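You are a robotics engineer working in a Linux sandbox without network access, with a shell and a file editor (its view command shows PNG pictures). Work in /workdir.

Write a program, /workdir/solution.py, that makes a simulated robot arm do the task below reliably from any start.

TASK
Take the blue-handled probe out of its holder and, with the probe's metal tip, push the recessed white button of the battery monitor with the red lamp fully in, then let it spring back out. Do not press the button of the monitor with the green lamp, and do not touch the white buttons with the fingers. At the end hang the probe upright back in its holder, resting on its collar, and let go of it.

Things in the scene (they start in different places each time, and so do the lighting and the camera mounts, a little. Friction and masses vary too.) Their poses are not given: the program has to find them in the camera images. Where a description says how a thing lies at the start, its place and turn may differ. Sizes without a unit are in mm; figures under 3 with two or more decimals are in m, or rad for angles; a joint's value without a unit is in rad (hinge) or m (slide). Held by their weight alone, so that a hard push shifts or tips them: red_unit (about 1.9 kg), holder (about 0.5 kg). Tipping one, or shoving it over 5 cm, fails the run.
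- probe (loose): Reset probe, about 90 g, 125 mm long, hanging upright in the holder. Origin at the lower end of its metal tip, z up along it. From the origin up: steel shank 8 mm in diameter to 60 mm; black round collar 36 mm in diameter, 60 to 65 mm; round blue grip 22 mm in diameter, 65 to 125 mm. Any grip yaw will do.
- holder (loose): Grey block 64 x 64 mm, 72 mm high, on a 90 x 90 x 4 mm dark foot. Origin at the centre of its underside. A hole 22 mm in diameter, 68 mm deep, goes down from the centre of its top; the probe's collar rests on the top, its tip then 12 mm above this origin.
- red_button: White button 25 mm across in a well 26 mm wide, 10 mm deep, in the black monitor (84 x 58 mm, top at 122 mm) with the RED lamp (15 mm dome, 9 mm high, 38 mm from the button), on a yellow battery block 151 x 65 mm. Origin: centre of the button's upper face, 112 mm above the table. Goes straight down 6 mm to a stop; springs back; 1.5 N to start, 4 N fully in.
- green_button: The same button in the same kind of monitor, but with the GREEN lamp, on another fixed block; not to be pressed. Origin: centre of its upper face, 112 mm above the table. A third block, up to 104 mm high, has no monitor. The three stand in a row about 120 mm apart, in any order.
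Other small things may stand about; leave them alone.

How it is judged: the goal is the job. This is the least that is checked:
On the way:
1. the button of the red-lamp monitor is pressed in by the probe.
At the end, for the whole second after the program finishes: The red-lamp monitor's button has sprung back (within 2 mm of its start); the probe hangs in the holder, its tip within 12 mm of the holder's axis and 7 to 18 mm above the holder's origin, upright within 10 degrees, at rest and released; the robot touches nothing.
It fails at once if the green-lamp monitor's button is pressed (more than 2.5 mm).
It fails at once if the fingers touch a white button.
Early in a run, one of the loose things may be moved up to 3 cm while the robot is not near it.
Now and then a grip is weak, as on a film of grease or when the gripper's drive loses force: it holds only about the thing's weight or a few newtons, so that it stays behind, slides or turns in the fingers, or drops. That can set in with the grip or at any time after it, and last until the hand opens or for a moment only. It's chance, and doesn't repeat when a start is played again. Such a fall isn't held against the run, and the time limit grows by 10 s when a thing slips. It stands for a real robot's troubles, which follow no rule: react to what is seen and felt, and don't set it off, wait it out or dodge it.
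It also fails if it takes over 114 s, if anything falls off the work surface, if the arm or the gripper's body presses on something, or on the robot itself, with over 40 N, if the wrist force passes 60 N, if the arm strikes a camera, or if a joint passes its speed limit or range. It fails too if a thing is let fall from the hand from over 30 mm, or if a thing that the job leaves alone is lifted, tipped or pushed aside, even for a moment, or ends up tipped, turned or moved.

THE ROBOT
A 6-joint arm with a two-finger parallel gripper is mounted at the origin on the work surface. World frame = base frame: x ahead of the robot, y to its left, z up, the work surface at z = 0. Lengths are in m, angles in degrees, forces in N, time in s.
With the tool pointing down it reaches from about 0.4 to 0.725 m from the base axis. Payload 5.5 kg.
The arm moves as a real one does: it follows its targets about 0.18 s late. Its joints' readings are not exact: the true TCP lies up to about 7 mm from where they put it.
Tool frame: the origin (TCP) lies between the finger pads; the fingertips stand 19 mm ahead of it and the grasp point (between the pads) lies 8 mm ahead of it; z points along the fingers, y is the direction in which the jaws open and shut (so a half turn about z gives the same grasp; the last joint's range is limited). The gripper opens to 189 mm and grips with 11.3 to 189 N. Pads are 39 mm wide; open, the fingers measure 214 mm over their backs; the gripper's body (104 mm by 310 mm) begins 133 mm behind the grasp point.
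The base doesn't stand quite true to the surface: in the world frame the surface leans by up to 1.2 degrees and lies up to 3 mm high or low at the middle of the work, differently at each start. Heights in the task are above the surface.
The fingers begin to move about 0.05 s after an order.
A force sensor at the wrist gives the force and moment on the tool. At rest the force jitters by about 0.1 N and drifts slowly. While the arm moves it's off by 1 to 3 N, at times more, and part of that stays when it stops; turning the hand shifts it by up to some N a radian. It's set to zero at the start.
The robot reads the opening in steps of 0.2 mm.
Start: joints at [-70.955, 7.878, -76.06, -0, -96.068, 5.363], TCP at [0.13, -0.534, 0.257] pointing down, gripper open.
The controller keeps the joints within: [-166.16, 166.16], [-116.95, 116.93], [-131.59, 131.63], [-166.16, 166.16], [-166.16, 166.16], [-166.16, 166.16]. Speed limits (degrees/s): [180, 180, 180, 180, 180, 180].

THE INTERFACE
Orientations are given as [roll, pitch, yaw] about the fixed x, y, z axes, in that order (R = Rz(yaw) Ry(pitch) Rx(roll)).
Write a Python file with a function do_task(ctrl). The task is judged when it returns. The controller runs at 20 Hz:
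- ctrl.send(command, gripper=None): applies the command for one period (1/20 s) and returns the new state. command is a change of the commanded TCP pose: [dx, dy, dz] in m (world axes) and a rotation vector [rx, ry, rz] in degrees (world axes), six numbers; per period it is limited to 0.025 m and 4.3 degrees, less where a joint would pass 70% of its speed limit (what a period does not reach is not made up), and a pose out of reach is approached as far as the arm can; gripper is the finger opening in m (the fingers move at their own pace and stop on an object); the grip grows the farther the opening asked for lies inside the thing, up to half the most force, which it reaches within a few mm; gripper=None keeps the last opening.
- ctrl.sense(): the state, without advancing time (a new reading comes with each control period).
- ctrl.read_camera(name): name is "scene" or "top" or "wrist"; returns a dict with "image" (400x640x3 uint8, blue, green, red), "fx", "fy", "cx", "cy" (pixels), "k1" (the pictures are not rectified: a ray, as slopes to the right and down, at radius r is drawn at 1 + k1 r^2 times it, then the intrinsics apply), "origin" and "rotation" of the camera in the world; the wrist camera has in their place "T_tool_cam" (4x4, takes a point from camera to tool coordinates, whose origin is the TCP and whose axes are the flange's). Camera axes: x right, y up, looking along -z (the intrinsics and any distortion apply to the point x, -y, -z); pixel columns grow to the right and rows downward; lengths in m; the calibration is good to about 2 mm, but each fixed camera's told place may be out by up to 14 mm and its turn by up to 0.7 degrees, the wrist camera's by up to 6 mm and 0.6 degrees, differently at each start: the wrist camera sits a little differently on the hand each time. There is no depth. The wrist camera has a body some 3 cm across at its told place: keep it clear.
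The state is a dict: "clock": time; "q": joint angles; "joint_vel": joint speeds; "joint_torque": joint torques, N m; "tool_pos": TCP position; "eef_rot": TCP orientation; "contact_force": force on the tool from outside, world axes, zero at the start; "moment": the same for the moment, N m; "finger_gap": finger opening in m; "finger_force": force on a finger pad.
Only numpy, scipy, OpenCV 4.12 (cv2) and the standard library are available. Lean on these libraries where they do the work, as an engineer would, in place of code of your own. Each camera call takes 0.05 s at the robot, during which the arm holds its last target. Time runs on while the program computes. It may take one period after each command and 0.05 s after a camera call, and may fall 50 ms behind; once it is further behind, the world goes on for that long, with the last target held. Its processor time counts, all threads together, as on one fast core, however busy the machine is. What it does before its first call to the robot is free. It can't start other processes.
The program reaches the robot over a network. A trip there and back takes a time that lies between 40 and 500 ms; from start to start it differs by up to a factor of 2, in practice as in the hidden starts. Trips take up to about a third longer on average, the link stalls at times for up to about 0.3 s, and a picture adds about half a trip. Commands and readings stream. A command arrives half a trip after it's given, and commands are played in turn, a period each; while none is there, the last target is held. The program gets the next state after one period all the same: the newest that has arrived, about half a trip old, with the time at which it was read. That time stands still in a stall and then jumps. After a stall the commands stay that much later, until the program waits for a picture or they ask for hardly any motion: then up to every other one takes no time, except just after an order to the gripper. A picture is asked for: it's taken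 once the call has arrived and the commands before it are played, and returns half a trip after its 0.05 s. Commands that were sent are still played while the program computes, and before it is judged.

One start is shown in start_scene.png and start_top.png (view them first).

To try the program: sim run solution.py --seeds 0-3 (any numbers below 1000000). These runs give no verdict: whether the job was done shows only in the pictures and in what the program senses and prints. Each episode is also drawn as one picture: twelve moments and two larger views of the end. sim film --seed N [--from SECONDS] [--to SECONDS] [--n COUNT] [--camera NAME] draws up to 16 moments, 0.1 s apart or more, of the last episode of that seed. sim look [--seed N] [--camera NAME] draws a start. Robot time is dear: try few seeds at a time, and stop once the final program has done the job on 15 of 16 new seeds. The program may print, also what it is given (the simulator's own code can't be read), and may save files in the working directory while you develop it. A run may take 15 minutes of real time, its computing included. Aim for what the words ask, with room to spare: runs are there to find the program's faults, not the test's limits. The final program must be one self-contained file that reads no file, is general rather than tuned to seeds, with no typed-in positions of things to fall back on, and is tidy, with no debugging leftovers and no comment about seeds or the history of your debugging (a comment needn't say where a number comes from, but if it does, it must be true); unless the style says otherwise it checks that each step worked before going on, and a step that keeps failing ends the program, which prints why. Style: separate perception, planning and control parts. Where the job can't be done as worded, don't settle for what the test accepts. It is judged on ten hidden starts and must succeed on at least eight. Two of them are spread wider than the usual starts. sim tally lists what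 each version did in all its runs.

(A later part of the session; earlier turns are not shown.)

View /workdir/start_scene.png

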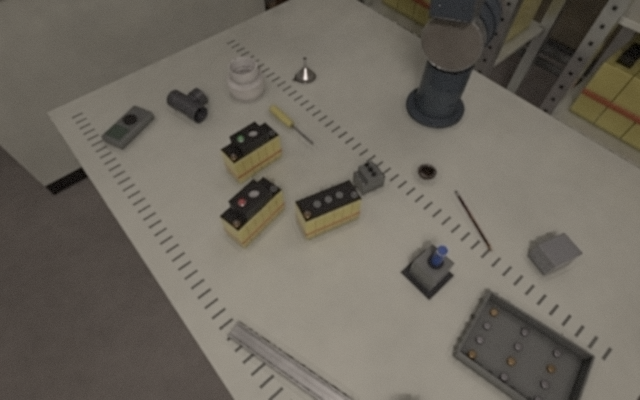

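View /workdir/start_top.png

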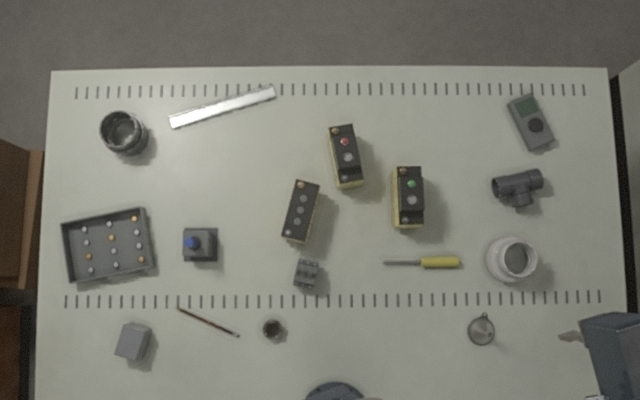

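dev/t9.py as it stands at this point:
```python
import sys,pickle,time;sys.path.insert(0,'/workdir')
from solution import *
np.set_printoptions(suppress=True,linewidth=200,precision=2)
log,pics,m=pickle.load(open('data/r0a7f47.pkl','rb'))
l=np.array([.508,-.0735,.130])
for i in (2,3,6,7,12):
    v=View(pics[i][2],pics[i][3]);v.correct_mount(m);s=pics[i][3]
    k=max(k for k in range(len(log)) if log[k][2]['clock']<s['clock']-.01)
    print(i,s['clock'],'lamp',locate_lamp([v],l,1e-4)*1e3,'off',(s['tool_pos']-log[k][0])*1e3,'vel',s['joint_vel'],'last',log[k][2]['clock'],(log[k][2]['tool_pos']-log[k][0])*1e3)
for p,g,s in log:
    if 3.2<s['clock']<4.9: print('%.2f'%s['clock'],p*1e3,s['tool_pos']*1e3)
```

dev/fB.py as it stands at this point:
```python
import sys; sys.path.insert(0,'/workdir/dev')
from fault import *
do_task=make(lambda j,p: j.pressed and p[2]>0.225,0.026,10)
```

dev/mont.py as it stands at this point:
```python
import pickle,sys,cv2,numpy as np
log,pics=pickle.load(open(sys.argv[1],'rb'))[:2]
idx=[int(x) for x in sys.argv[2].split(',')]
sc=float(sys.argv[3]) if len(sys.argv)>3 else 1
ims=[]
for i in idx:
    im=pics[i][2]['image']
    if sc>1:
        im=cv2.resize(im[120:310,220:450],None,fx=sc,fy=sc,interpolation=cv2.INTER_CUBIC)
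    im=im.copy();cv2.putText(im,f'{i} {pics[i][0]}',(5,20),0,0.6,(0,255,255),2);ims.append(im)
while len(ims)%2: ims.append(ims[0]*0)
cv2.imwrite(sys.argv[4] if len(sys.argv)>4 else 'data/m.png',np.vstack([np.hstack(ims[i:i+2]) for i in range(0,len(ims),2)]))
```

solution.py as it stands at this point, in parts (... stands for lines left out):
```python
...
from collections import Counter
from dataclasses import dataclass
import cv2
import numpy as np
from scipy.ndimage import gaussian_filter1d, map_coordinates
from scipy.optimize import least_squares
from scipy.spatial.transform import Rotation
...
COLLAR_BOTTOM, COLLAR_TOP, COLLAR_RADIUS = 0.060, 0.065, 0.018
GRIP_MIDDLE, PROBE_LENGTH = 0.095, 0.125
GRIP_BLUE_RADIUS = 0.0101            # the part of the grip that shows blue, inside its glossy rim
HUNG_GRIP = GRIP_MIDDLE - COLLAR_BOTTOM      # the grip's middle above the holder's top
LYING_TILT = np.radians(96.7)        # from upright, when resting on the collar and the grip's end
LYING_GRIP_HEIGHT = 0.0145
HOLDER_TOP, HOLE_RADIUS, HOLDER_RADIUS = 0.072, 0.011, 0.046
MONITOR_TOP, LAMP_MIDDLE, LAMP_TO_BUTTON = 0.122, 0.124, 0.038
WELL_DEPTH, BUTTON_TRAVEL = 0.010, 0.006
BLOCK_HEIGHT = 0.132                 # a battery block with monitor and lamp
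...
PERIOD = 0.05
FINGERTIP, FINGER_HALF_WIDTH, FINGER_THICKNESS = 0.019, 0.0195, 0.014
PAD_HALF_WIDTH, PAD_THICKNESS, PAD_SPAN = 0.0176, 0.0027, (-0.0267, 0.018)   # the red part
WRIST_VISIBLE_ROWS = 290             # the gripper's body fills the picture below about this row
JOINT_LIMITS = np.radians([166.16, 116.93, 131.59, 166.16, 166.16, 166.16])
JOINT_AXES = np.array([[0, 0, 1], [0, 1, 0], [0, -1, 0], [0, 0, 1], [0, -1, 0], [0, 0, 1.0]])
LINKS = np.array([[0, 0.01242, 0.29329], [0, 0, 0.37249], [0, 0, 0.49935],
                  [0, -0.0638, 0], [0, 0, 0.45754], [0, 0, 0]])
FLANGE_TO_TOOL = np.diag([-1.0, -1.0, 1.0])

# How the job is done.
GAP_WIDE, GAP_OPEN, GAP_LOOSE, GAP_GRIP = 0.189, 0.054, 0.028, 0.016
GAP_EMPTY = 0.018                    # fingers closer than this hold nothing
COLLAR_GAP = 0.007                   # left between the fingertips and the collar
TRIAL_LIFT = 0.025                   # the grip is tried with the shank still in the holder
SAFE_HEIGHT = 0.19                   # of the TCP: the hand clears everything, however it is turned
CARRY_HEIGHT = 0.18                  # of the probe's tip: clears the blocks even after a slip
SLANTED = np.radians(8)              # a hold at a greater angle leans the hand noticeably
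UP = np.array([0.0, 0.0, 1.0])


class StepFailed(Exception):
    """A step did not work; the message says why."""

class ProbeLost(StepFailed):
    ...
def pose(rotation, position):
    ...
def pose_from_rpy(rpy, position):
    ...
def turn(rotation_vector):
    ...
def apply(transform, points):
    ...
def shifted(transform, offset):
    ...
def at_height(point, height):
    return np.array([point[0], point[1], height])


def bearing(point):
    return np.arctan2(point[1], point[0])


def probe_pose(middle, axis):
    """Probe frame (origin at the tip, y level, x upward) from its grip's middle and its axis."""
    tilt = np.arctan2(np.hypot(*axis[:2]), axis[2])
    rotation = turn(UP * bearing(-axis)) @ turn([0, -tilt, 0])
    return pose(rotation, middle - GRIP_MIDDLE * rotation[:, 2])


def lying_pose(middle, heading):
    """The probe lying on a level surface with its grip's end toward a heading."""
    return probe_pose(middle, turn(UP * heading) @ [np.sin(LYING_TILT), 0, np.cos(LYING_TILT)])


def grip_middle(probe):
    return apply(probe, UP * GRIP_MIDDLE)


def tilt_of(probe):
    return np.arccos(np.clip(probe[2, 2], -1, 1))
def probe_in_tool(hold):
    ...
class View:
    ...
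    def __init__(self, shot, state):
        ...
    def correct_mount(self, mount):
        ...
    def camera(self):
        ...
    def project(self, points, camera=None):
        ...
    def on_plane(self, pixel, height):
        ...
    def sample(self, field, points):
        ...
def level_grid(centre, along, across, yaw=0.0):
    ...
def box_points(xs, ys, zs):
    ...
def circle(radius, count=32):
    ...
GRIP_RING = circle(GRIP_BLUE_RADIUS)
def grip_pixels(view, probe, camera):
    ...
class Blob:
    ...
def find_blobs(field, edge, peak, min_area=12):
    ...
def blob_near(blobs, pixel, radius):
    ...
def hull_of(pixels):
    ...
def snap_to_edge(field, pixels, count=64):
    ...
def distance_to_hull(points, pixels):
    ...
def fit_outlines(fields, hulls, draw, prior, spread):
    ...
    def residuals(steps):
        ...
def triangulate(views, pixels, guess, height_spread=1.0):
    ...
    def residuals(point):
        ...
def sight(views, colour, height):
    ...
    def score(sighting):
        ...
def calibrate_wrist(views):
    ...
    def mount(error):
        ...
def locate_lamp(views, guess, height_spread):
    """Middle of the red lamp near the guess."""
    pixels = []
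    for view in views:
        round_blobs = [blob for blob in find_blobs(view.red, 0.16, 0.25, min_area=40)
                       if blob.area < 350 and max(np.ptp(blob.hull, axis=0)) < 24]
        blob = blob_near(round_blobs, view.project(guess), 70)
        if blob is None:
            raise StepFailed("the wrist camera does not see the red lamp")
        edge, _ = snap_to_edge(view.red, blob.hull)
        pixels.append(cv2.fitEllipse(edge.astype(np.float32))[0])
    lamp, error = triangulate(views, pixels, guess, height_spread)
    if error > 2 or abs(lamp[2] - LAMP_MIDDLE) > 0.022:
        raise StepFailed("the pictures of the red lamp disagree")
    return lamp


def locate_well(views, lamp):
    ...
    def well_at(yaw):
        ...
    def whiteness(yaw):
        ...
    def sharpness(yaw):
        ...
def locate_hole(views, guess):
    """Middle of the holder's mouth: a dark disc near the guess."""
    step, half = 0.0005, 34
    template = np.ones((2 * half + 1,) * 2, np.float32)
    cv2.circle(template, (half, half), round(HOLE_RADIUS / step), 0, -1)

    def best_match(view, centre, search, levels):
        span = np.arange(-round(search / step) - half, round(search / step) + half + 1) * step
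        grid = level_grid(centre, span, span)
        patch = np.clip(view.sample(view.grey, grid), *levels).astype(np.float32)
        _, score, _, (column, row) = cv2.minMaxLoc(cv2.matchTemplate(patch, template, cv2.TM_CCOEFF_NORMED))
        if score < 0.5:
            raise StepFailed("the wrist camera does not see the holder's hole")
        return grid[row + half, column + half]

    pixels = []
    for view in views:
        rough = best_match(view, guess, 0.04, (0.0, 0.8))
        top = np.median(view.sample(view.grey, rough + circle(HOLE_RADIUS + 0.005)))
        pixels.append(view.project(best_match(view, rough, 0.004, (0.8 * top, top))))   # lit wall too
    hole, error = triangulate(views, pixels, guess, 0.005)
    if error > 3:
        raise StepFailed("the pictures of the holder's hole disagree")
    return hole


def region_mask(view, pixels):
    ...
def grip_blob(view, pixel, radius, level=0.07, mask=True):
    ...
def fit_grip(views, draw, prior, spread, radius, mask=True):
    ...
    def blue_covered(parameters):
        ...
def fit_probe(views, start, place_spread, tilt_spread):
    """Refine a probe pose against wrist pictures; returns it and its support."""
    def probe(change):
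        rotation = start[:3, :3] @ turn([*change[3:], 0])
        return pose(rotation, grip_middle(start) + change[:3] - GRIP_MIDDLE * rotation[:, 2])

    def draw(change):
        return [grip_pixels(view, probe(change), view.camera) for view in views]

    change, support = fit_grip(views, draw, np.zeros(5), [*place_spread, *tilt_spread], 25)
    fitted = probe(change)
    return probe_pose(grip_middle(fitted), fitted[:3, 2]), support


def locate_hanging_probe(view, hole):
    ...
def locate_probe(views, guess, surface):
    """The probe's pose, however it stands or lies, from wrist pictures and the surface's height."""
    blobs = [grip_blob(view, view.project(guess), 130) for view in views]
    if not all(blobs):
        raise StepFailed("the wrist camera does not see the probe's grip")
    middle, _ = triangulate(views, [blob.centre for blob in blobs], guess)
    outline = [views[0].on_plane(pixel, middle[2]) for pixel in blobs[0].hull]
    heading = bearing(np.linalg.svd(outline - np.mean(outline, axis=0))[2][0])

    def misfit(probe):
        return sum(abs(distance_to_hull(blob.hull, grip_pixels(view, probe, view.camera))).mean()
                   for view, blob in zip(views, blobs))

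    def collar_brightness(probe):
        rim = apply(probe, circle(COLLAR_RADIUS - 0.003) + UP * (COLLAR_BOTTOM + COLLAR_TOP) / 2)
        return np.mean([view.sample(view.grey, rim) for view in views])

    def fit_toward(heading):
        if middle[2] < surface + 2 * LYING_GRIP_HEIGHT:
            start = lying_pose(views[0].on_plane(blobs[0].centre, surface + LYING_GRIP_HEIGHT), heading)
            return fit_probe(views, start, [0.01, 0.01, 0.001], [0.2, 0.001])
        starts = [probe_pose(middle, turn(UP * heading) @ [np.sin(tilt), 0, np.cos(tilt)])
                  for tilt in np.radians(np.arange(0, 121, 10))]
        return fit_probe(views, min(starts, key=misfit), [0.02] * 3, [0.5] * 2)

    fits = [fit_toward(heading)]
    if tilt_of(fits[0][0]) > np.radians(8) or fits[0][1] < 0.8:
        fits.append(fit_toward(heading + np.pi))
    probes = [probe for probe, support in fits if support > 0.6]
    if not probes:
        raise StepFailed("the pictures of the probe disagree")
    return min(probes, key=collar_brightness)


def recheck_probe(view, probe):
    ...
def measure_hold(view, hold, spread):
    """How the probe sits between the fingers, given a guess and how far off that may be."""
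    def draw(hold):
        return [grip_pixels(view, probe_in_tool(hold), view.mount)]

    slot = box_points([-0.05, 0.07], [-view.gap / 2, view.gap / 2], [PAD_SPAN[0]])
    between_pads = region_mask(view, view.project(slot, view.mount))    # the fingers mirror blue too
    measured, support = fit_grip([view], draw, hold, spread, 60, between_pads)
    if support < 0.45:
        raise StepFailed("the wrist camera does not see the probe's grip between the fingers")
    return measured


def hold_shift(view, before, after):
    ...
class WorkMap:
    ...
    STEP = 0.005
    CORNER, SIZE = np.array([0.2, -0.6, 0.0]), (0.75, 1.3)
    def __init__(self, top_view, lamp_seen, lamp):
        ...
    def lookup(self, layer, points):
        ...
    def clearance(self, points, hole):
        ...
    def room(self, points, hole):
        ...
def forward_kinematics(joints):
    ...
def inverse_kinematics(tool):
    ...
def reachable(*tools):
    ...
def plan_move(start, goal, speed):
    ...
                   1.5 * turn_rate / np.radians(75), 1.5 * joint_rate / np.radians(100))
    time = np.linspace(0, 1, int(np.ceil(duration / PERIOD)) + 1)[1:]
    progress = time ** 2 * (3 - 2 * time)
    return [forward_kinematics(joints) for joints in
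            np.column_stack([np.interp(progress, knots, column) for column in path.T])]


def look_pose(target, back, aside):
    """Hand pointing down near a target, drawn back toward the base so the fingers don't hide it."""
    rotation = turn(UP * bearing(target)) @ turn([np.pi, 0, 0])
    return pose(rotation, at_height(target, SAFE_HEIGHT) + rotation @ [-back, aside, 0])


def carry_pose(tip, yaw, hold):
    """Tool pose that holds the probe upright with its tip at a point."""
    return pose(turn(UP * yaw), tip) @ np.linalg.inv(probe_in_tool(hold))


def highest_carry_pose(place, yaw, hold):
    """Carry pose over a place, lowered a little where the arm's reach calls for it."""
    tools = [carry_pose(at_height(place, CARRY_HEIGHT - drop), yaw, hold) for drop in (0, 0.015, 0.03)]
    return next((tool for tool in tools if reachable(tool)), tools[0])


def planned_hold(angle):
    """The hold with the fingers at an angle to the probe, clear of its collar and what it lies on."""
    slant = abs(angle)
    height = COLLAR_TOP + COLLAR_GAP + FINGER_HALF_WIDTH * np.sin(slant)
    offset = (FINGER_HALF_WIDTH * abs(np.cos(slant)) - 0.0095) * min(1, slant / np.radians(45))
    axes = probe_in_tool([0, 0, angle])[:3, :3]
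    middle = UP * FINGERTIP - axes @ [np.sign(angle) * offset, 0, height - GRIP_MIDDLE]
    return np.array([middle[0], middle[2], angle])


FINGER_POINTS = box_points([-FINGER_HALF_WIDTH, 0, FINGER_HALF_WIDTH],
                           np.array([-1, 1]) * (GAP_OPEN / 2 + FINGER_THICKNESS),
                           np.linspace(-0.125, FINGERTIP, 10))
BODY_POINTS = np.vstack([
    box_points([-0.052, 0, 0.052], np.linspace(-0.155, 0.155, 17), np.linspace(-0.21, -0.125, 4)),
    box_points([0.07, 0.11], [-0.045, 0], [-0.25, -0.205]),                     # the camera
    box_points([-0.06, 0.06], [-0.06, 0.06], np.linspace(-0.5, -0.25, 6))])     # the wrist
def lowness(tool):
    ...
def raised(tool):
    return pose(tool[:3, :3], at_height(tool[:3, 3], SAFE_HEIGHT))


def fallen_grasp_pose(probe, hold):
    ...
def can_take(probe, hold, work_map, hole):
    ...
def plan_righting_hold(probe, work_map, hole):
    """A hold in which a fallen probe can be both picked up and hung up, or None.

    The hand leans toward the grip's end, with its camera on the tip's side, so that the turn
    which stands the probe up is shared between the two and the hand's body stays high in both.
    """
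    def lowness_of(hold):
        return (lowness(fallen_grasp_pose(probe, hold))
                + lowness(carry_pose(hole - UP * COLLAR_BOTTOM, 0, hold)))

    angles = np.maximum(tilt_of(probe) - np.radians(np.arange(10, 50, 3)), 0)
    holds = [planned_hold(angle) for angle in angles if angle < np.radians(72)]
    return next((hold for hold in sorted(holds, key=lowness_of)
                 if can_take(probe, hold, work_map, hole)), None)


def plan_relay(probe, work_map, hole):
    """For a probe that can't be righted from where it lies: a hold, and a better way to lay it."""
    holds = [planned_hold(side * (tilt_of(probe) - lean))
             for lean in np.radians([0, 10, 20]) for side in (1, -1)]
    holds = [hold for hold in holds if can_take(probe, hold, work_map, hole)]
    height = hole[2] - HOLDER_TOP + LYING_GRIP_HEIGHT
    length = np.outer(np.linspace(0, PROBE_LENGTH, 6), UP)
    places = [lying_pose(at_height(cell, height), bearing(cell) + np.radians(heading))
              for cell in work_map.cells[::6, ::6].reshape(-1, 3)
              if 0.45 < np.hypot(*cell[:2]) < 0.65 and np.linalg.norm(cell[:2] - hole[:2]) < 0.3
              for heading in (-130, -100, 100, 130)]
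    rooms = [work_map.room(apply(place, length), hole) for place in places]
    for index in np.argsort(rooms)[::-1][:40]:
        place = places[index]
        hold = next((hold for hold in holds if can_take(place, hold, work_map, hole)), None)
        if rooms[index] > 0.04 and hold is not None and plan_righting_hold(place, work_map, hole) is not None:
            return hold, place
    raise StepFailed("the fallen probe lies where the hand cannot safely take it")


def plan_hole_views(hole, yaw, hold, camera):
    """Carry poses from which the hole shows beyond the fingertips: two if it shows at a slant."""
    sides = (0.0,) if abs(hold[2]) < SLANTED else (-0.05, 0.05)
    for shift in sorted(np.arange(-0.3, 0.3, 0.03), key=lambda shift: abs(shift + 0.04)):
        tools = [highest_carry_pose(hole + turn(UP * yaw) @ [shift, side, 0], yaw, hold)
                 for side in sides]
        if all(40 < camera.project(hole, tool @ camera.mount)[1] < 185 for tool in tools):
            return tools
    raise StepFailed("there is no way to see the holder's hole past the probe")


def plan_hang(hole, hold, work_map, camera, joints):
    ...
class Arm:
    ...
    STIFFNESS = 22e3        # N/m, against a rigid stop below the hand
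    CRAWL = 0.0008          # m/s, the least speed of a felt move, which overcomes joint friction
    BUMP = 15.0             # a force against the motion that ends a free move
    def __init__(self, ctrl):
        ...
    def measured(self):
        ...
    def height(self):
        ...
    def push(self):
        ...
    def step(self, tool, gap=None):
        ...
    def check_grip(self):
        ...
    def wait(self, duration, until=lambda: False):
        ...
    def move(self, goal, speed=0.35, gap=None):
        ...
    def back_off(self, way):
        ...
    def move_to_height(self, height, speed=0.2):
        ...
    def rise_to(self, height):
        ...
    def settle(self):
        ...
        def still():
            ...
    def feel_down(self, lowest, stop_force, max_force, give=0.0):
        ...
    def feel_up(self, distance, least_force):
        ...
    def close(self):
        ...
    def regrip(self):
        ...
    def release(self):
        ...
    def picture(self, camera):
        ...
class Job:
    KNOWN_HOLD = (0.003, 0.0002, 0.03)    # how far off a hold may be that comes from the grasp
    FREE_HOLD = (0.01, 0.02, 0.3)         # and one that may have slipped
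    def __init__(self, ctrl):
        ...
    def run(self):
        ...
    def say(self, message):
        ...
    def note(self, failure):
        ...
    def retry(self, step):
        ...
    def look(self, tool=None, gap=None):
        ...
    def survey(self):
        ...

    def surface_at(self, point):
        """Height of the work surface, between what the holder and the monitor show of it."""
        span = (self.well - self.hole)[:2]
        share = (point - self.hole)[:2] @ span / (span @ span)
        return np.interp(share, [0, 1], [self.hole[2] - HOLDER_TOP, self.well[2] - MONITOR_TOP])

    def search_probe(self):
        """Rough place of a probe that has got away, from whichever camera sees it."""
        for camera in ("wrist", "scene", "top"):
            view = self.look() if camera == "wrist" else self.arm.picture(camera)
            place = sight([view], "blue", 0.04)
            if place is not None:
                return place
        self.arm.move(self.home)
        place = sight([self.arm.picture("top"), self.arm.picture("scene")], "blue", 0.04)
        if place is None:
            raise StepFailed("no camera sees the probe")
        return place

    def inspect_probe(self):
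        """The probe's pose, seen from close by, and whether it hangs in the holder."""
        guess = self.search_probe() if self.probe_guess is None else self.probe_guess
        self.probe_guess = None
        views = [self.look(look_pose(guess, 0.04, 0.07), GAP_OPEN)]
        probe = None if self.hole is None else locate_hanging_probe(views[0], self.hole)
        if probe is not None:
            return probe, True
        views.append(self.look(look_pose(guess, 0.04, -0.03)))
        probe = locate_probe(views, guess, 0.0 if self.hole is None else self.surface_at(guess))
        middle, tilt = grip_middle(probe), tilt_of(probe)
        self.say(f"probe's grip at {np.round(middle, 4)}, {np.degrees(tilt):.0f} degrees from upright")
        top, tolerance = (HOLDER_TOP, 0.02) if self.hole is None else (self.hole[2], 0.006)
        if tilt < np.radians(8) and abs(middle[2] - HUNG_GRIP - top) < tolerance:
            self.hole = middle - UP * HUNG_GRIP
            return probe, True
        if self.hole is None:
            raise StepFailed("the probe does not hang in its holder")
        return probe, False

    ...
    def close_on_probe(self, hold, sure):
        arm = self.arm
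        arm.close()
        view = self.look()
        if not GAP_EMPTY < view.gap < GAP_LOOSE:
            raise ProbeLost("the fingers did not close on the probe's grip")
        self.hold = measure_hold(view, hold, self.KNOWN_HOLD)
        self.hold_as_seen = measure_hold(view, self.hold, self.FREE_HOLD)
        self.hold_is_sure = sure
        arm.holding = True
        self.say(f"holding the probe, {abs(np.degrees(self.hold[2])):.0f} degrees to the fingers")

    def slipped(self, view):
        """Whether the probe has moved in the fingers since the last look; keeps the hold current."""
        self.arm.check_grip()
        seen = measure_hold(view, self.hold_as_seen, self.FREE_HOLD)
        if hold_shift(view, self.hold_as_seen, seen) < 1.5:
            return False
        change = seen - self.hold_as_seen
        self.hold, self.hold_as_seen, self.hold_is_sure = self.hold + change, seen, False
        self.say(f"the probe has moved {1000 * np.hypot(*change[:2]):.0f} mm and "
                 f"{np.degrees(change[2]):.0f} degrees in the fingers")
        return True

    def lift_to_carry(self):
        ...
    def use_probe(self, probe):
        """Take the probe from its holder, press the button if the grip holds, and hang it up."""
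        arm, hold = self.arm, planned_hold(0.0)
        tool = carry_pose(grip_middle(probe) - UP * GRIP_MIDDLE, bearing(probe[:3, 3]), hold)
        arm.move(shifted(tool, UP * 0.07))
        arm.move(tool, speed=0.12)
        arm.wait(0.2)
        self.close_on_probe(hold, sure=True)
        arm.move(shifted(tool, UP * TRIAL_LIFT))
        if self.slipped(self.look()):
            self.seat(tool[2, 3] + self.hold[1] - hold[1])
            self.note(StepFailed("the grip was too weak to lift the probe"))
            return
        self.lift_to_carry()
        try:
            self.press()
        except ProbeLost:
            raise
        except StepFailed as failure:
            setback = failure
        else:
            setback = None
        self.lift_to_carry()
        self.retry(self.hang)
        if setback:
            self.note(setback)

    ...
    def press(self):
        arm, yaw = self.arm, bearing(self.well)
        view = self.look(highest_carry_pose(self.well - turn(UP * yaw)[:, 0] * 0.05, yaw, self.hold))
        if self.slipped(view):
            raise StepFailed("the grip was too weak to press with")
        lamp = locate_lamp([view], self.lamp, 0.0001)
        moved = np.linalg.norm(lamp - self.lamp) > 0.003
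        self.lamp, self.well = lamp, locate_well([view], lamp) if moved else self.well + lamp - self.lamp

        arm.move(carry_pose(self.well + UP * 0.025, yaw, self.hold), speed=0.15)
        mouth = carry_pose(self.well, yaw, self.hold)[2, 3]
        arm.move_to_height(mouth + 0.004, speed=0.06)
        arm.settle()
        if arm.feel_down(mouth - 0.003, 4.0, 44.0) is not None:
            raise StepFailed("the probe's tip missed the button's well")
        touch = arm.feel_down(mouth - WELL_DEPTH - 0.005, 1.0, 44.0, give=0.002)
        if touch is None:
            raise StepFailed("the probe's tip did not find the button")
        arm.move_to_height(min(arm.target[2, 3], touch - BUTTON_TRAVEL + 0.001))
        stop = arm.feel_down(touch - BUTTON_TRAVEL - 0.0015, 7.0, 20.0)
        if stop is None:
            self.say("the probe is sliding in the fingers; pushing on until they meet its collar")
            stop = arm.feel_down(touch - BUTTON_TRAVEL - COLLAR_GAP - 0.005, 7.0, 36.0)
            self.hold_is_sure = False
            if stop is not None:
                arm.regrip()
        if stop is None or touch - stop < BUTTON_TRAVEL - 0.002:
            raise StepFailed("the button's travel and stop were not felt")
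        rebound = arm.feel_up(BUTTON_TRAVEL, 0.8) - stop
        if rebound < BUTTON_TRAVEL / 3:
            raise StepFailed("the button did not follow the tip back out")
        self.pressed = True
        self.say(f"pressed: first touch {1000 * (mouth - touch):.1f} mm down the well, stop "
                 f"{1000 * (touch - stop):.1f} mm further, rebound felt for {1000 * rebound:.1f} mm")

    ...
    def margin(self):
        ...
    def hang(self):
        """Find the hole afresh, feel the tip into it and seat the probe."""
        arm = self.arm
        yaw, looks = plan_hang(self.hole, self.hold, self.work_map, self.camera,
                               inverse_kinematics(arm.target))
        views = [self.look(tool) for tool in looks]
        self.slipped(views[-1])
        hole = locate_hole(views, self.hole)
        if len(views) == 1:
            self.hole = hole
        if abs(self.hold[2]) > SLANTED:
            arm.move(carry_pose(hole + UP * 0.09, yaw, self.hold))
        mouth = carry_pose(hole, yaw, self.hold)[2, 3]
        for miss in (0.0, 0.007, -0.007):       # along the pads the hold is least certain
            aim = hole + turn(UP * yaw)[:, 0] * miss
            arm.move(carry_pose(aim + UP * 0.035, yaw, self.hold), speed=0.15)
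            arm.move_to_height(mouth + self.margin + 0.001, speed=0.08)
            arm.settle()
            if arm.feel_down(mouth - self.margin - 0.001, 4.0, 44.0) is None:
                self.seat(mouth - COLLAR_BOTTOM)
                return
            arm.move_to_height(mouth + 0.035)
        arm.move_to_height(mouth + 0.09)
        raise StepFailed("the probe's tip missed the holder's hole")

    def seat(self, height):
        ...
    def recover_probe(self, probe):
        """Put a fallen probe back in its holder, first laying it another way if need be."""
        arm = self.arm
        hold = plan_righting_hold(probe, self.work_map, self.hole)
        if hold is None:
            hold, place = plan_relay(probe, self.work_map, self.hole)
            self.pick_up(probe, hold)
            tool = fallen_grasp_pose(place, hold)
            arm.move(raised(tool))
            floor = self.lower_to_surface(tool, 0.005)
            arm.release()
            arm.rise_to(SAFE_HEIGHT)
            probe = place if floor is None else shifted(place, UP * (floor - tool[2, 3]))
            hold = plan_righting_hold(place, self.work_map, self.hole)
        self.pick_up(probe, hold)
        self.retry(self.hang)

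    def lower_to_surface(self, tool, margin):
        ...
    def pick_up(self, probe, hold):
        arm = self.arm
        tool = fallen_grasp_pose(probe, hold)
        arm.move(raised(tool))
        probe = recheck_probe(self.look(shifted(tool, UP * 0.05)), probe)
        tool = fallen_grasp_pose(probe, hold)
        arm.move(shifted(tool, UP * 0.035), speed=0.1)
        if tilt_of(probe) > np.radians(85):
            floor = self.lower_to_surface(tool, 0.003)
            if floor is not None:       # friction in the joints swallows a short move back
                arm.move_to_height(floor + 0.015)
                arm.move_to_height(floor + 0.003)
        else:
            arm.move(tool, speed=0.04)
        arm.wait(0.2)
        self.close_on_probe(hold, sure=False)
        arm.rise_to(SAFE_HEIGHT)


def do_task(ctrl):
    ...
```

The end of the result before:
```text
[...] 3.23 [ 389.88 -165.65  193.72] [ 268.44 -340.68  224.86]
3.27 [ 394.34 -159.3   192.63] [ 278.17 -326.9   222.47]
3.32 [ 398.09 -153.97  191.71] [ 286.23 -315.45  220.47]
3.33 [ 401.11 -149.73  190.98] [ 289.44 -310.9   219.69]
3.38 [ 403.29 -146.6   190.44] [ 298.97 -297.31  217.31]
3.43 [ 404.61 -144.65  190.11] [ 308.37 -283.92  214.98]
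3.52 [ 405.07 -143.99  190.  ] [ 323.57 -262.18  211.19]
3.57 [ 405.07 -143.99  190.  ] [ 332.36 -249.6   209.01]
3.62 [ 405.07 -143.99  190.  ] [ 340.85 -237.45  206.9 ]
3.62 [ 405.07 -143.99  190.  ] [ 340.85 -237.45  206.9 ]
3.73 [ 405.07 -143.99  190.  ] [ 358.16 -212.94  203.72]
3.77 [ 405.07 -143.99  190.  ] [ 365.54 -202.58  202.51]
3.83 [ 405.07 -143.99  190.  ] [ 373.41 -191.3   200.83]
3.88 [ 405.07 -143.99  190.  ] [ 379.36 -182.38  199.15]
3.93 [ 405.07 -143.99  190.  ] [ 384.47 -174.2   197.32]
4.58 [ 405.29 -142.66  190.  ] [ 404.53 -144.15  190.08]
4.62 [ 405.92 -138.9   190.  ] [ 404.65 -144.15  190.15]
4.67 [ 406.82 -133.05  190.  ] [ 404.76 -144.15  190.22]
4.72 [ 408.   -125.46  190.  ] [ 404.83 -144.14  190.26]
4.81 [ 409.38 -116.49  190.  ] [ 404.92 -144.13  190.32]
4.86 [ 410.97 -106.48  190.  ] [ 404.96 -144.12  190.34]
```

```bash
cd /workdir; cat > dev/t9.py <<'E'
import sys,pickle,time,glob;sys.path.insert(0,'/workdir')
from solution import *
np.set_printoptions(suppress=True,linewidth=200,precision=2)
for f in sorted(glob.glob('data/r*.pkl')):
    log,pics,m=pickle.load(open(f,'rb'))
    o=4 if pics[4][1]=='top' else 0
    V=[View(p[2],p[3]) for p in pics[o:o+6]]
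    for v in V[2:]: v.correct_mount(m)
    ls=sight(V[:2],'red',.125);g=sight(V[:2],'blue',.107)
    def yaw(VV,pts):
        a,b=VV[0].camera[:3,3],VV[1].camera[:3,3];d=(b-a)[:2];e=(pts[1]-pts[0])[:2]
        return np.degrees((d[0]*e[1]-d[1]*e[0])/(d@d))
    L=[]
    for v in V[2:4]:
        b=blob_near([b for b in find_blobs(v.red,.16,.25,40) if b.area<350],v.project(ls),70);L.append(v.on_plane(cv2.fitEllipse(snap_to_edge(v.red,b.hull)[0].astype(np.float32))[0],.127))
    p=locate_probe(V[4:6],g,0);P=[grip_middle(fit_probe([v],p,[.01,.01,1e-4],[.001,.001])[0]) for v in V[4:6]]
    told=V[0].mount
    print(f,'lamp %.2f probe %.2f'%(yaw(V[2:4],L),yaw(V[4:6],P)),'support',fit_probe(V[4:6],p,[.01]*3,[.1]*2)[1],'mount',(m[:3,3]-pics[2][2]['T_tool_cam'][:3,3])*1e3,np.degrees(Rotation.from_matrix(m[:3,:3]@(pics[2][2]['T_tool_cam']@np.diag([1,-1,-1,1]))[:3,:3].T).as_rotvec()),'white')
E
python3 dev/t9.py
```

```text
data/r0a7f47.pkl lamp 1.41 probe 0.69 support 1.0 mount [1.37 1.8  3.34] [ 0.1   0.07 -0.34] white
data/r1412ff.pkl lamp -0.20 probe -0.59 support 1.0 mount [-0.36  0.93  3.81] [-0.15  0.02 -0.08] white
data/r203419.pkl lamp 0.02 probe 0.11 support 0.953125 mount [2.16 3.58 3.08] [-0.23  0.08 -0.1 ] white
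data/r203962.pkl lamp 0.29 probe -0.42 support 0.9375 mount [ 3.   -1.    2.84] [-0.17  0.1   0.08] white
data/r568a15.pkl lamp 0.47 probe 0.97 support 0.9375 mount [-4.13 -0.63 -1.  ] [ 0.13 -0.06 -0.25] white
data/r7654b7.pkl lamp 0.23 probe 0.70 support 0.96875 mount [-0.52  0.52  4.04] [-0.04  0.06 -0.08] white
data/r7bc30f.pkl lamp 0.60 probe 0.23 support 0.984375 mount [-1.    0.26 -2.42] [-0.13 -0.01  0.19] white
data/r9d3c1c.pkl lamp 0.32 probe 0.24 support 0.953125 mount [-0.5   0.58  4.1 ] [-0.04  0.05 -0.06] white
data/ra42536.pkl lamp 0.49 probe 0.25 support 0.96875 mount [ 3.81 -0.34  0.34] [ 0.11  0.06 -0.23] white
data/ra74c02.pkl lamp 0.47 probe 0.89 support 0.9375 mount [-4.14 -0.63 -0.97] [ 0.13 -0.05 -0.25] white
data/rd6087c.pkl lamp 0.27 probe 0.21 support 0.96875 mount [-0.53  0.56  4.06] [-0.03  0.06 -0.08] white
data/re2f119.pkl lamp 0.13 probe 0.25 support 0.921875 mount [-0.06 -1.78  6.64] [-0.19  0.06  0.01] white
```

```bash
cd /workdir; python3 - <<'E'
s=open('solution.py').read()
def rep(a,b,n=1):
    global s
    assert s.count(a)==n,(s.count(a),a)
    s=s.replace(a,b)
def between(a,b,new):
    global s
    i=s.index(a);j=s.index(b,i) if b else len(s);s=s[:i]+new+s[j:]
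rep("if error > 2 or abs(lamp","if error > 4 or abs(lamp")
rep("if error > 3:","if error > 4:")
rep("CARRY_HEIGHT = 0.18  ","CARRY_HEIGHT = 0.185 ")
rep("SLANTED =","SEARCH_HEIGHT = 0.29                 # of the TCP: clears a probe left standing in a button's well\nSLANTED =")
rep("# of the TCP: the hand clears everything, however it is turned","# of the TCP: the hand clears the things, however it is turned")
between('def look_pose','def carry_pose','''def within_reach(tool):
    """A pose high above the things, lowered a little where the arm's reach calls for it."""
    tools = [shifted(tool, -UP * drop) for drop in (0, 0.015, 0.03)]
    return next((tool for tool in tools if reachable(tool)), tool)


def look_pose(target, back, aside, height=SAFE_HEIGHT):
    """Hand pointing down near a target, drawn back toward the base so the fingers don't hide it."""
    rotation = turn(UP * bearing(target)) @ turn([np.pi, 0, 0])
    return pose(rotation, at_height(target, height) + rotation @ [-back, aside, 0])


''')
between('''    """Carry pose over a place, lowered''','def planned_hold','''    return within_reach(carry_pose(at_height(place, CARRY_HEIGHT), yaw, hold))


''')
rep('highest_carry_pose','travel_pose',s.count('highest_carry_pose'))
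rep('''    return pose(tool[:3, :3], at_height(tool[:3, 3], SAFE_HEIGHT))
''','''    """The pose from which to come down on a grasp, and to which to lift."""
    return shifted(tool, UP * max(SAFE_HEIGHT - tool[2, 3], 0.07))
''')
between('''    def lowness_of(hold):''','def plan_relay','''    def cost(hold):
        return (lowness(fallen_grasp_pose(probe, hold)) + 0.002 * abs(hold[2])
                + lowness(carry_pose(hole - UP * COLLAR_BOTTOM, 0, hold)))

    angles = np.unique(np.maximum(tilt_of(probe) - np.radians(np.arange(10, 50, 3)), 0.001))
    angles = np.r_[angles[angles < np.radians(72)], -angles[angles < np.radians(25)]]
    holds = sorted((planned_hold(angle) for angle in angles), key=cost)
    return next((hold for hold in holds if can_take(probe, hold, work_map, hole)), None)


''')
rep("grip_blob(view, view.project(guess), 130)","grip_blob(view, view.project(guess), 250)")
between('''    def search_probe(self):''','''        probe = None if self.hole is None''','''    def search_probe(self):
        """Rough place of a probe that has got away, from whichever camera sees it."""
        arm = self.arm
        arm.move(within_reach(shifted(arm.target, UP * (SEARCH_HEIGHT - arm.target[2, 3]))), gap=GAP_WIDE)
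        for camera in ("wrist", "scene", "top"):
            place = sight([self.look() if camera == "wrist" else arm.picture(camera)], "blue", 0.08)
            if place is not None:
                return place
        arm.move(shifted(self.home, UP * (SEARCH_HEIGHT - self.home[2, 3])))
        place = sight([arm.picture("top"), arm.picture("scene")], "blue", 0.08)
        if place is None:
            raise StepFailed("no camera sees the probe")
        return place

    def inspect_probe(self):
        """The probe's pose, seen by the wrist camera, and whether it hangs in the holder."""
        guess, self.probe_guess = self.probe_guess, None
        if guess is None:
            guess = self.search_probe()
            tools = [within_reach(look_pose(guess, 0.07, aside, SEARCH_HEIGHT)) for aside in (0.08, -0.04)]
            views = [self.look(tools[0])]
        else:
            tools = [look_pose(guess, 0.04, aside) for aside in (0.07, -0.03)]
            views = [self.look(tools[0], GAP_OPEN)]
''')
rep("views.append(self.look(look_pose(guess, 0.04, -0.03)))","views.append(self.look(tools[1]))")
rep('''        arm.move(shifted(tool, UP * 0.07))
''','''        arm.move(shifted(tool, UP * 0.07), gap=GAP_OPEN)
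''')
rep('''        arm.move(raised(tool))
        probe = recheck_probe(self.look(shifted(tool, UP * 0.05)), probe)
''','''        above = raised(tool)
        if above[2, 3] > SAFE_HEIGHT + 0.03:      # the probe stands tall: come over it from higher
            above = within_reach(shifted(above, UP * 0.03))
        arm.move(above, gap=GAP_OPEN)
        probe = recheck_probe(self.look(shifted(tool, UP * 0.05)), probe)
''')
rep('''        self.close_on_probe(hold, sure=False)
        arm.rise_to(SAFE_HEIGHT)
''','''        self.close_on_probe(hold, sure=False)
        arm.rise_to(raised(tool)[2, 3])
''')
rep("mouth - WELL_DEPTH - 0.005, 1.0","mouth - WELL_DEPTH - 0.008, 1.0")
open('solution.py','w').write(s)
E
sim run dev/fB.py --seeds 8-10
```

```text
seed 8: ran (71.51 s, 1.37 s of it while the program computed)
  peaks (forces smoothed over 0.04 s; joint_speed as a share of its limit): {'wrist_N': 18.32, 'joint_speed': 0.38}
  printed:
    [  6.5 s] red button's well at [ 0.4719 -0.087   0.1267]
    [ 10.7 s] probe's grip at [0.4474 0.345  0.1111], 1 degrees from upright
    [ 14.0 s] holding the probe, 1 degrees to the fingers
    [ 30.2 s] pressed: first touch 10.4 mm down the well, stop 6.0 mm further, rebound felt for 5.5 mm
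       INJECT at 30.3333 [ 0.47130071 -0.08860908  0.23014579]
    [ 32.3 s] the probe slipped out of the fingers
    [ 38.3 s] the pictures of the probe disagree
    [ 43.1 s] probe's grip at [ 0.4713 -0.0889  0.2123], 0 degrees from upright
    [ 51.2 s] holding the probe, 1 degrees to the fingers
    [ 67.6 s] let go of the probe in the holder, its collar felt to rest
    [ 69.9 s] done: the button was pressed and the probe hangs in its holder
    /workdir/data/re433b0.pkl
seed 9: ran (66.32 s, 0.81 s of it while the program computed)
  peaks (forces smoothed over 0.04 s; joint_speed as a share of its limit): {'wrist_N': 16.59, 'joint_speed': 0.41}
  printed:
    [  6.8 s] red button's well at [ 0.4731 -0.0242  0.1284]
    [ 10.6 s] probe's grip at [0.4454 0.2011 0.1099], 1 degrees from upright
    [ 13.8 s] holding the probe, 1 degrees to the fingers
    [ 32.0 s] pressed: first touch 11.7 mm down the well, stop 6.1 mm further, rebound felt for 5.7 mm
       INJECT at 32.3667 [ 0.47372986 -0.02490109  0.23058897]
    [ 34.2 s] the probe slipped out of the fingers
    [ 40.2 s] probe's grip at [ 0.4739 -0.0272  0.2111], 1 degrees from upright
    [ 46.4 s] holding the probe, 0 degrees to the fingers
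    [ 62.2 s] let go of the probe in the holder, its collar felt to rest
    [ 64.7 s] done: the button was pressed and the probe hangs in its holder
    /workdir/data/r0302b6.pkl
seed 10: ran (59.57 s, 1.0 s of it while the program computed)
  peaks (forces smoothed over 0.04 s; joint_speed as a share of its limit): {'wrist_N': 15.42, 'joint_speed': 0.48}
  printed:
    [  6.7 s] red button's well at [0.557 0.082 0.127]
    [ 10.0 s] probe's grip at [0.44   0.2022 0.1139], 1 degrees from upright
    [ 13.2 s] holding the probe, 0 degrees to the fingers
    [ 26.6 s] pressed: first touch 10.2 mm down the well, stop 5.9 mm further, rebound felt for 5.8 mm
       INJECT at 26.7667 [0.55673631 0.08142191 0.22956298]
    [ 28.5 s] the probe slipped out of the fingers
    [ 33.5 s] probe's grip at [0.5572 0.0815 0.2095], 1 degrees from upright
    [ 41.3 s] holding the probe, 0 degrees to the fingers
    [ 55.9 s] let go of the probe in the holder, its collar felt to rest
    [ 58.0 s] done: the button was pressed and the probe hangs in its holder
    /workdir/data/r5fdbcd.pkl
seed 8 drawn, picture: /workdir/pics/film_19_8.png
seed 9 drawn, picture: /workdir/pics/film_19_9.png
seed 10 drawn, picture: /workdir/pics/film_19_10.png
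3 run
```

```bash
cd /workdir; python3 dev/mont.py data/re433b0.pkl 9,10,11,12,13,14,15,16; sim film --seed 8 --from 30 --to 53 --n 16
```

View /workdir/data/m.png

```text
picture: /workdir/pics/part_1_8.png
```

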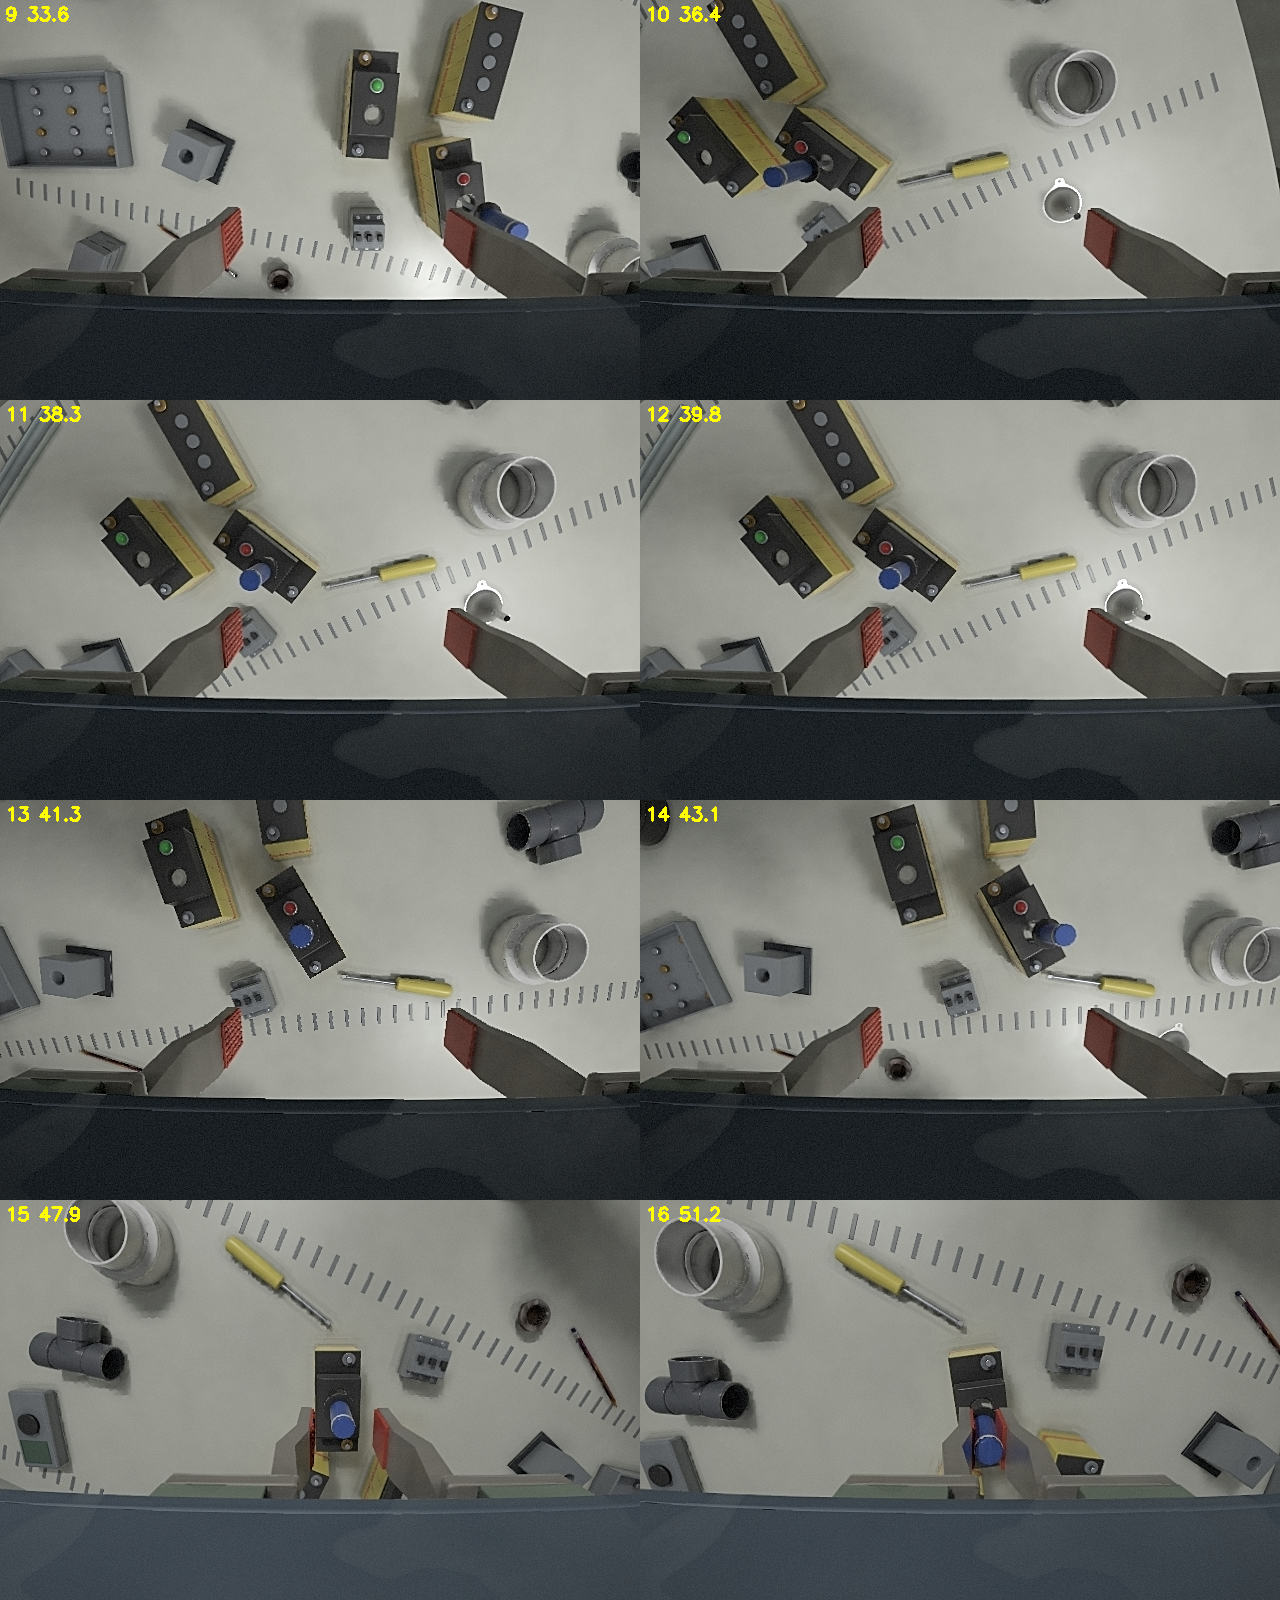

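```bash
cd /workdir; python3 - <<'E'
s=open('solution.py').read()
def rep(a,b,n=1):
    global s
    assert s.count(a)==n,(s.count(a),a)
    s=s.replace(a,b)
def between(a,b,new):
    global s
    i=s.index(a);j=s.index(b,i) if b else len(s);s=s[:i]+new+s[j:]
between('def probe_pose','def lying_pose','''def probe_pose(middle, axis):
    """Probe frame, with its origin at the tip, from its grip's middle and its axis.

    The x axis points upward, or away from the robot's base if the probe is nearly upright.
    """
    tilt = np.arctan2(np.hypot(*axis[:2]), axis[2])
    rotation = turn(UP * bearing(-axis)) @ turn([0, -tilt, 0])
    if tilt < SLANTED:
        rotation = rotation @ turn(UP * (bearing(middle) - bearing(-axis)))
    return pose(rotation, middle - GRIP_MIDDLE * rotation[:, 2])


''')
rep("# a hold at a greater angle leans the hand noticeably","# a probe within this angle counts as upright, or in line")
rep('''    fitted = probe(change)
    return probe_pose(grip_middle(fitted), fitted[:3, 2]), support
''','''    return probe(change), support
''')
rep("probes = [probe for probe, support in fits if support > 0.6]","probes = [probe_pose(grip_middle(probe), probe[:3, 2]) for probe, support in fits if support > 0.6]")
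rep("tilt_of(fits[0][0]) > np.radians(8)","tilt_of(fits[0][0]) > SLANTED")
rep("if tilt < np.radians(8) and","if tilt < SLANTED and")
rep('''    """How the probe sits between the fingers, given a guess and how far off that may be."""''','''    """How the probe sits in the fingers, given a guess and how far off it may be; None if unclear."""''')
rep('''    if support < 0.45:
        raise StepFailed("the wrist camera does not see the probe's grip between the fingers")
    return measured
''','''    return measured if support > 0.45 else None
''')
rep('''        self.hold = measure_hold(view, hold, self.KNOWN_HOLD)
        self.hold_as_seen = measure_hold(view, self.hold, self.FREE_HOLD)
''','''        known = measure_hold(view, hold, self.KNOWN_HOLD)
        self.hold = hold if known is None else known
        seen = measure_hold(view, self.hold, self.FREE_HOLD)
        self.hold_as_seen = self.hold if seen is None else seen
''')
rep('''        if hold_shift(view, self.hold_as_seen, seen) < 1.5:
''','''        if seen is None:
            self.say("the probe's grip does not show clearly between the fingers; going by feel")
            self.hold_is_sure = False
        if seen is None or hold_shift(view, self.hold_as_seen, seen) < 1.5:
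''')
rep("stop = arm.feel_down(touch - BUTTON_TRAVEL - COLLAR_GAP - 0.005, 7.0, 36.0)","stop = arm.feel_down(mouth - WELL_DEPTH - BUTTON_TRAVEL - COLLAR_GAP - 0.008, 7.0, 36.0)")
rep('''                self.seat(mouth - COLLAR_BOTTOM)
''','''                self.slipped(self.look())
                self.seat(carry_pose(hole - UP * COLLAR_BOTTOM, yaw, self.hold)[2, 3])
''')
open('solution.py','w').write(s)
E
cat > dev/t10.py <<'E'
import sys,pickle,time,glob;sys.path.insert(0,'/workdir')
import solution as S
from solution import *
np.set_printoptions(suppress=True,linewidth=200,precision=2)
sup=[];fo=S.fit_outlines;fg=S.fit_grip
def fo2(*a):
    r=fo(*a);sup.append(r[1]);return r
def fg2(*a):
    r=fg(*a);sup.append(r[1]);return r
S.fit_outlines=fo2;S.fit_grip=fg2
mm=cv2.minMaxLoc;sc=[]
def mm2(a):
    r=mm(a);sc.append(r[1]);return r
cv2.minMaxLoc=mm2
for f in sys.argv[1:]:
    log,pics,m=pickle.load(open(f,'rb'))
    if pics[4][1]=='top': continue
    V=[View(p[2],p[3]) for p in pics]
    calibrate_wrist(V[2:4]);cal=sup[-1]
    for v,p in zip(V,pics):
        if p[1]=='wrist': v.correct_mount(m)
    ls=sight(V[:2],'red',.125);l=locate_lamp(V[2:4],ls,1);w=locate_well(V[2:4],l)
    pk=lambda v,c:[round(float(b.peak),2) for b in find_blobs(getattr(v,c),.09,.1) if b.area<2500][:2]
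    lb=[blob_near(find_blobs(v.red,.16,.25,40),v.project(l),10) for v in V[2:4]]
    disc=np.vstack([circle(0.003, 6), circle(0.006, 12), circle(0.009, 18)]);su=np.vstack([circle(0.016), circle(0.019)])
    wh=[np.mean([v.sample(v.grey,c+disc).mean()-np.percentile(v.sample(v.grey,c+su),80) for v in V[2:4]]) for c in [w]+[l-UP*.002+turn(UP*a)@(w-l)*[1,1,0] for a in np.arange(.7,5.6,.1)]]
    p=locate_probe(V[4:6],sight(V[:2],'blue',.107),0);hole=grip_middle(p)-UP*HUNG_GRIP
    hs=[];sh=[];ref=None;sc.clear()
    for v in V[6:]:
        if .018<v.gap<.023 and v.tool[2,2]<-.99 and ref is not False:
            h=measure_hold(v,planned_hold(0) if ref is None else ref,Job.FREE_HOLD);hs.append(sup[-1])
            if h is None: continue
            ref=h if ref is None else ref;sh.append(hold_shift(v,ref,h))
            if v.tool[2,3]>.25 and np.linalg.norm(v.tool[:2,3]-hole[:2])<.05: locate_hole([v],hole)
        elif ref is not None and v.gap>.03: ref=False
    print(f[5:-4],'red',pk(V[0],'red'),pk(V[1],'red'),'blue',pk(V[0],'blue'),pk(V[1],'blue'),'cal %.2f'%cal,'lamp',[(round(float(b.peak),2),int(b.area)) for b in lb],'white %.2f/%.2f'%(wh[0],max(wh[1:])),'hold',np.array(hs),np.array(sh),'hole',np.array(sc[-2:]))
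E
python3 dev/t10.py data/r*.pkl
```

```text
r0302b6 red [0.33] [0.26] blue [0.31] [0.28] cal 1.00 lamp [(0.53, 181), (0.35, 148)] white 0.18/-0.06 hold [0.73 0.72 0.67] [0.   0.18 0.2 ] hole []
r1412ff red [0.3] [0.32] blue [0.4] [0.34] cal 0.88 lamp [(0.61, 186), (0.63, 193)] white 0.37/-0.11 hold [0.81 0.81 0.77 0.81] [0.   0.06 3.21 3.78] hole [0.89 0.8 ]
r203419 red [0.31] [0.28] blue [0.36] [0.3] cal 0.95 lamp [(0.53, 189), (0.55, 183)] white 0.18/-0.08 hold [0.78 0.66] [0.  0.5] hole [0.92 0.84]
r203962 red [0.31] [0.28] blue [0.34] [0.25] cal 1.00 lamp [(0.59, 188), (0.38, 160)] white 0.21/-0.13 hold [0.75 0.72 0.72 0.72] [0.   0.18 0.41 0.38] hole [0.91 0.83]
r568a15 red [0.31] [0.26] blue [0.35] [0.32] cal 0.97 lamp [(0.58, 183), (0.4, 153)] white 0.23/-0.09 hold [0.75 0.75 0.78 0.75] [0.   0.4  0.35 0.3 ] hole [0.9  0.84]
r5fdbcd red [0.27] [0.23] blue [0.3] [0.25] cal 0.98 lamp [(0.6, 182), (0.52, 180)] white 0.25/-0.10 hold [0.83 0.8  0.75] [0.   0.25 0.05] hole []
r7654b7 red [0.31] [0.3] blue [0.29] [0.27] cal 1.00 lamp [(0.58, 185), (0.6, 194)] white 0.28/-0.09 hold [0.73 0.73 0.73 0.73] [0.   0.23 0.64 0.24] hole [0.89 0.81]
r7bc30f red [0.24] [0.17] blue [0.35] [0.27] cal 0.97 lamp [(0.64, 192), (0.63, 184)] white 0.33/-0.12 hold [0.73 0.77 0.72 0.75] [0.   0.15 0.46 0.15] hole [0.89 0.84]
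r9d3c1c red [0.31] [0.3] blue [0.29] [0.27] cal 1.00 lamp [(0.58, 181), (0.6, 194)] white 0.28/-0.09 hold [0.77 0.77] [0.   0.09] hole []
ra42536 red [0.31] [0.28] blue [0.33] [0.3] cal 0.98 lamp [(0.58, 180), (0.6, 188)] white 0.27/-0.02 hold [0.73 0.72 0.69 0.72] [0.   0.11 0.2  0.15] hole [0.9  0.82]
ra74c02 red [0.31] [0.26] blue [0.35] [0.32] cal 0.98 lamp [(0.58, 182), (0.4, 151)] white 0.23/-0.09 hold [0.77 0.77] [0.   0.26] hole []
rd6087c red [0.31] [0.3] blue [0.29] [0.27] cal 1.00 lamp [(0.58, 185), (0.6, 193)] white 0.28/-0.09 hold [0.77 0.75] [0.   0.16] hole []
re2f119 red [0.23] [0.26] blue [0.33] [0.25] cal 0.91 lamp [(0.51, 183), (0.53, 188)] white 0.24/-0.09 hold [0.67] [0.] hole []
re433b0 red [0.26] [0.17] blue [0.28] [0.22] cal 0.91 lamp [(0.52, 182), (0.52, 170)] white 0.25/-0.10 hold [0.69 0.67 0.73] [0.   0.16 0.16] hole []
```

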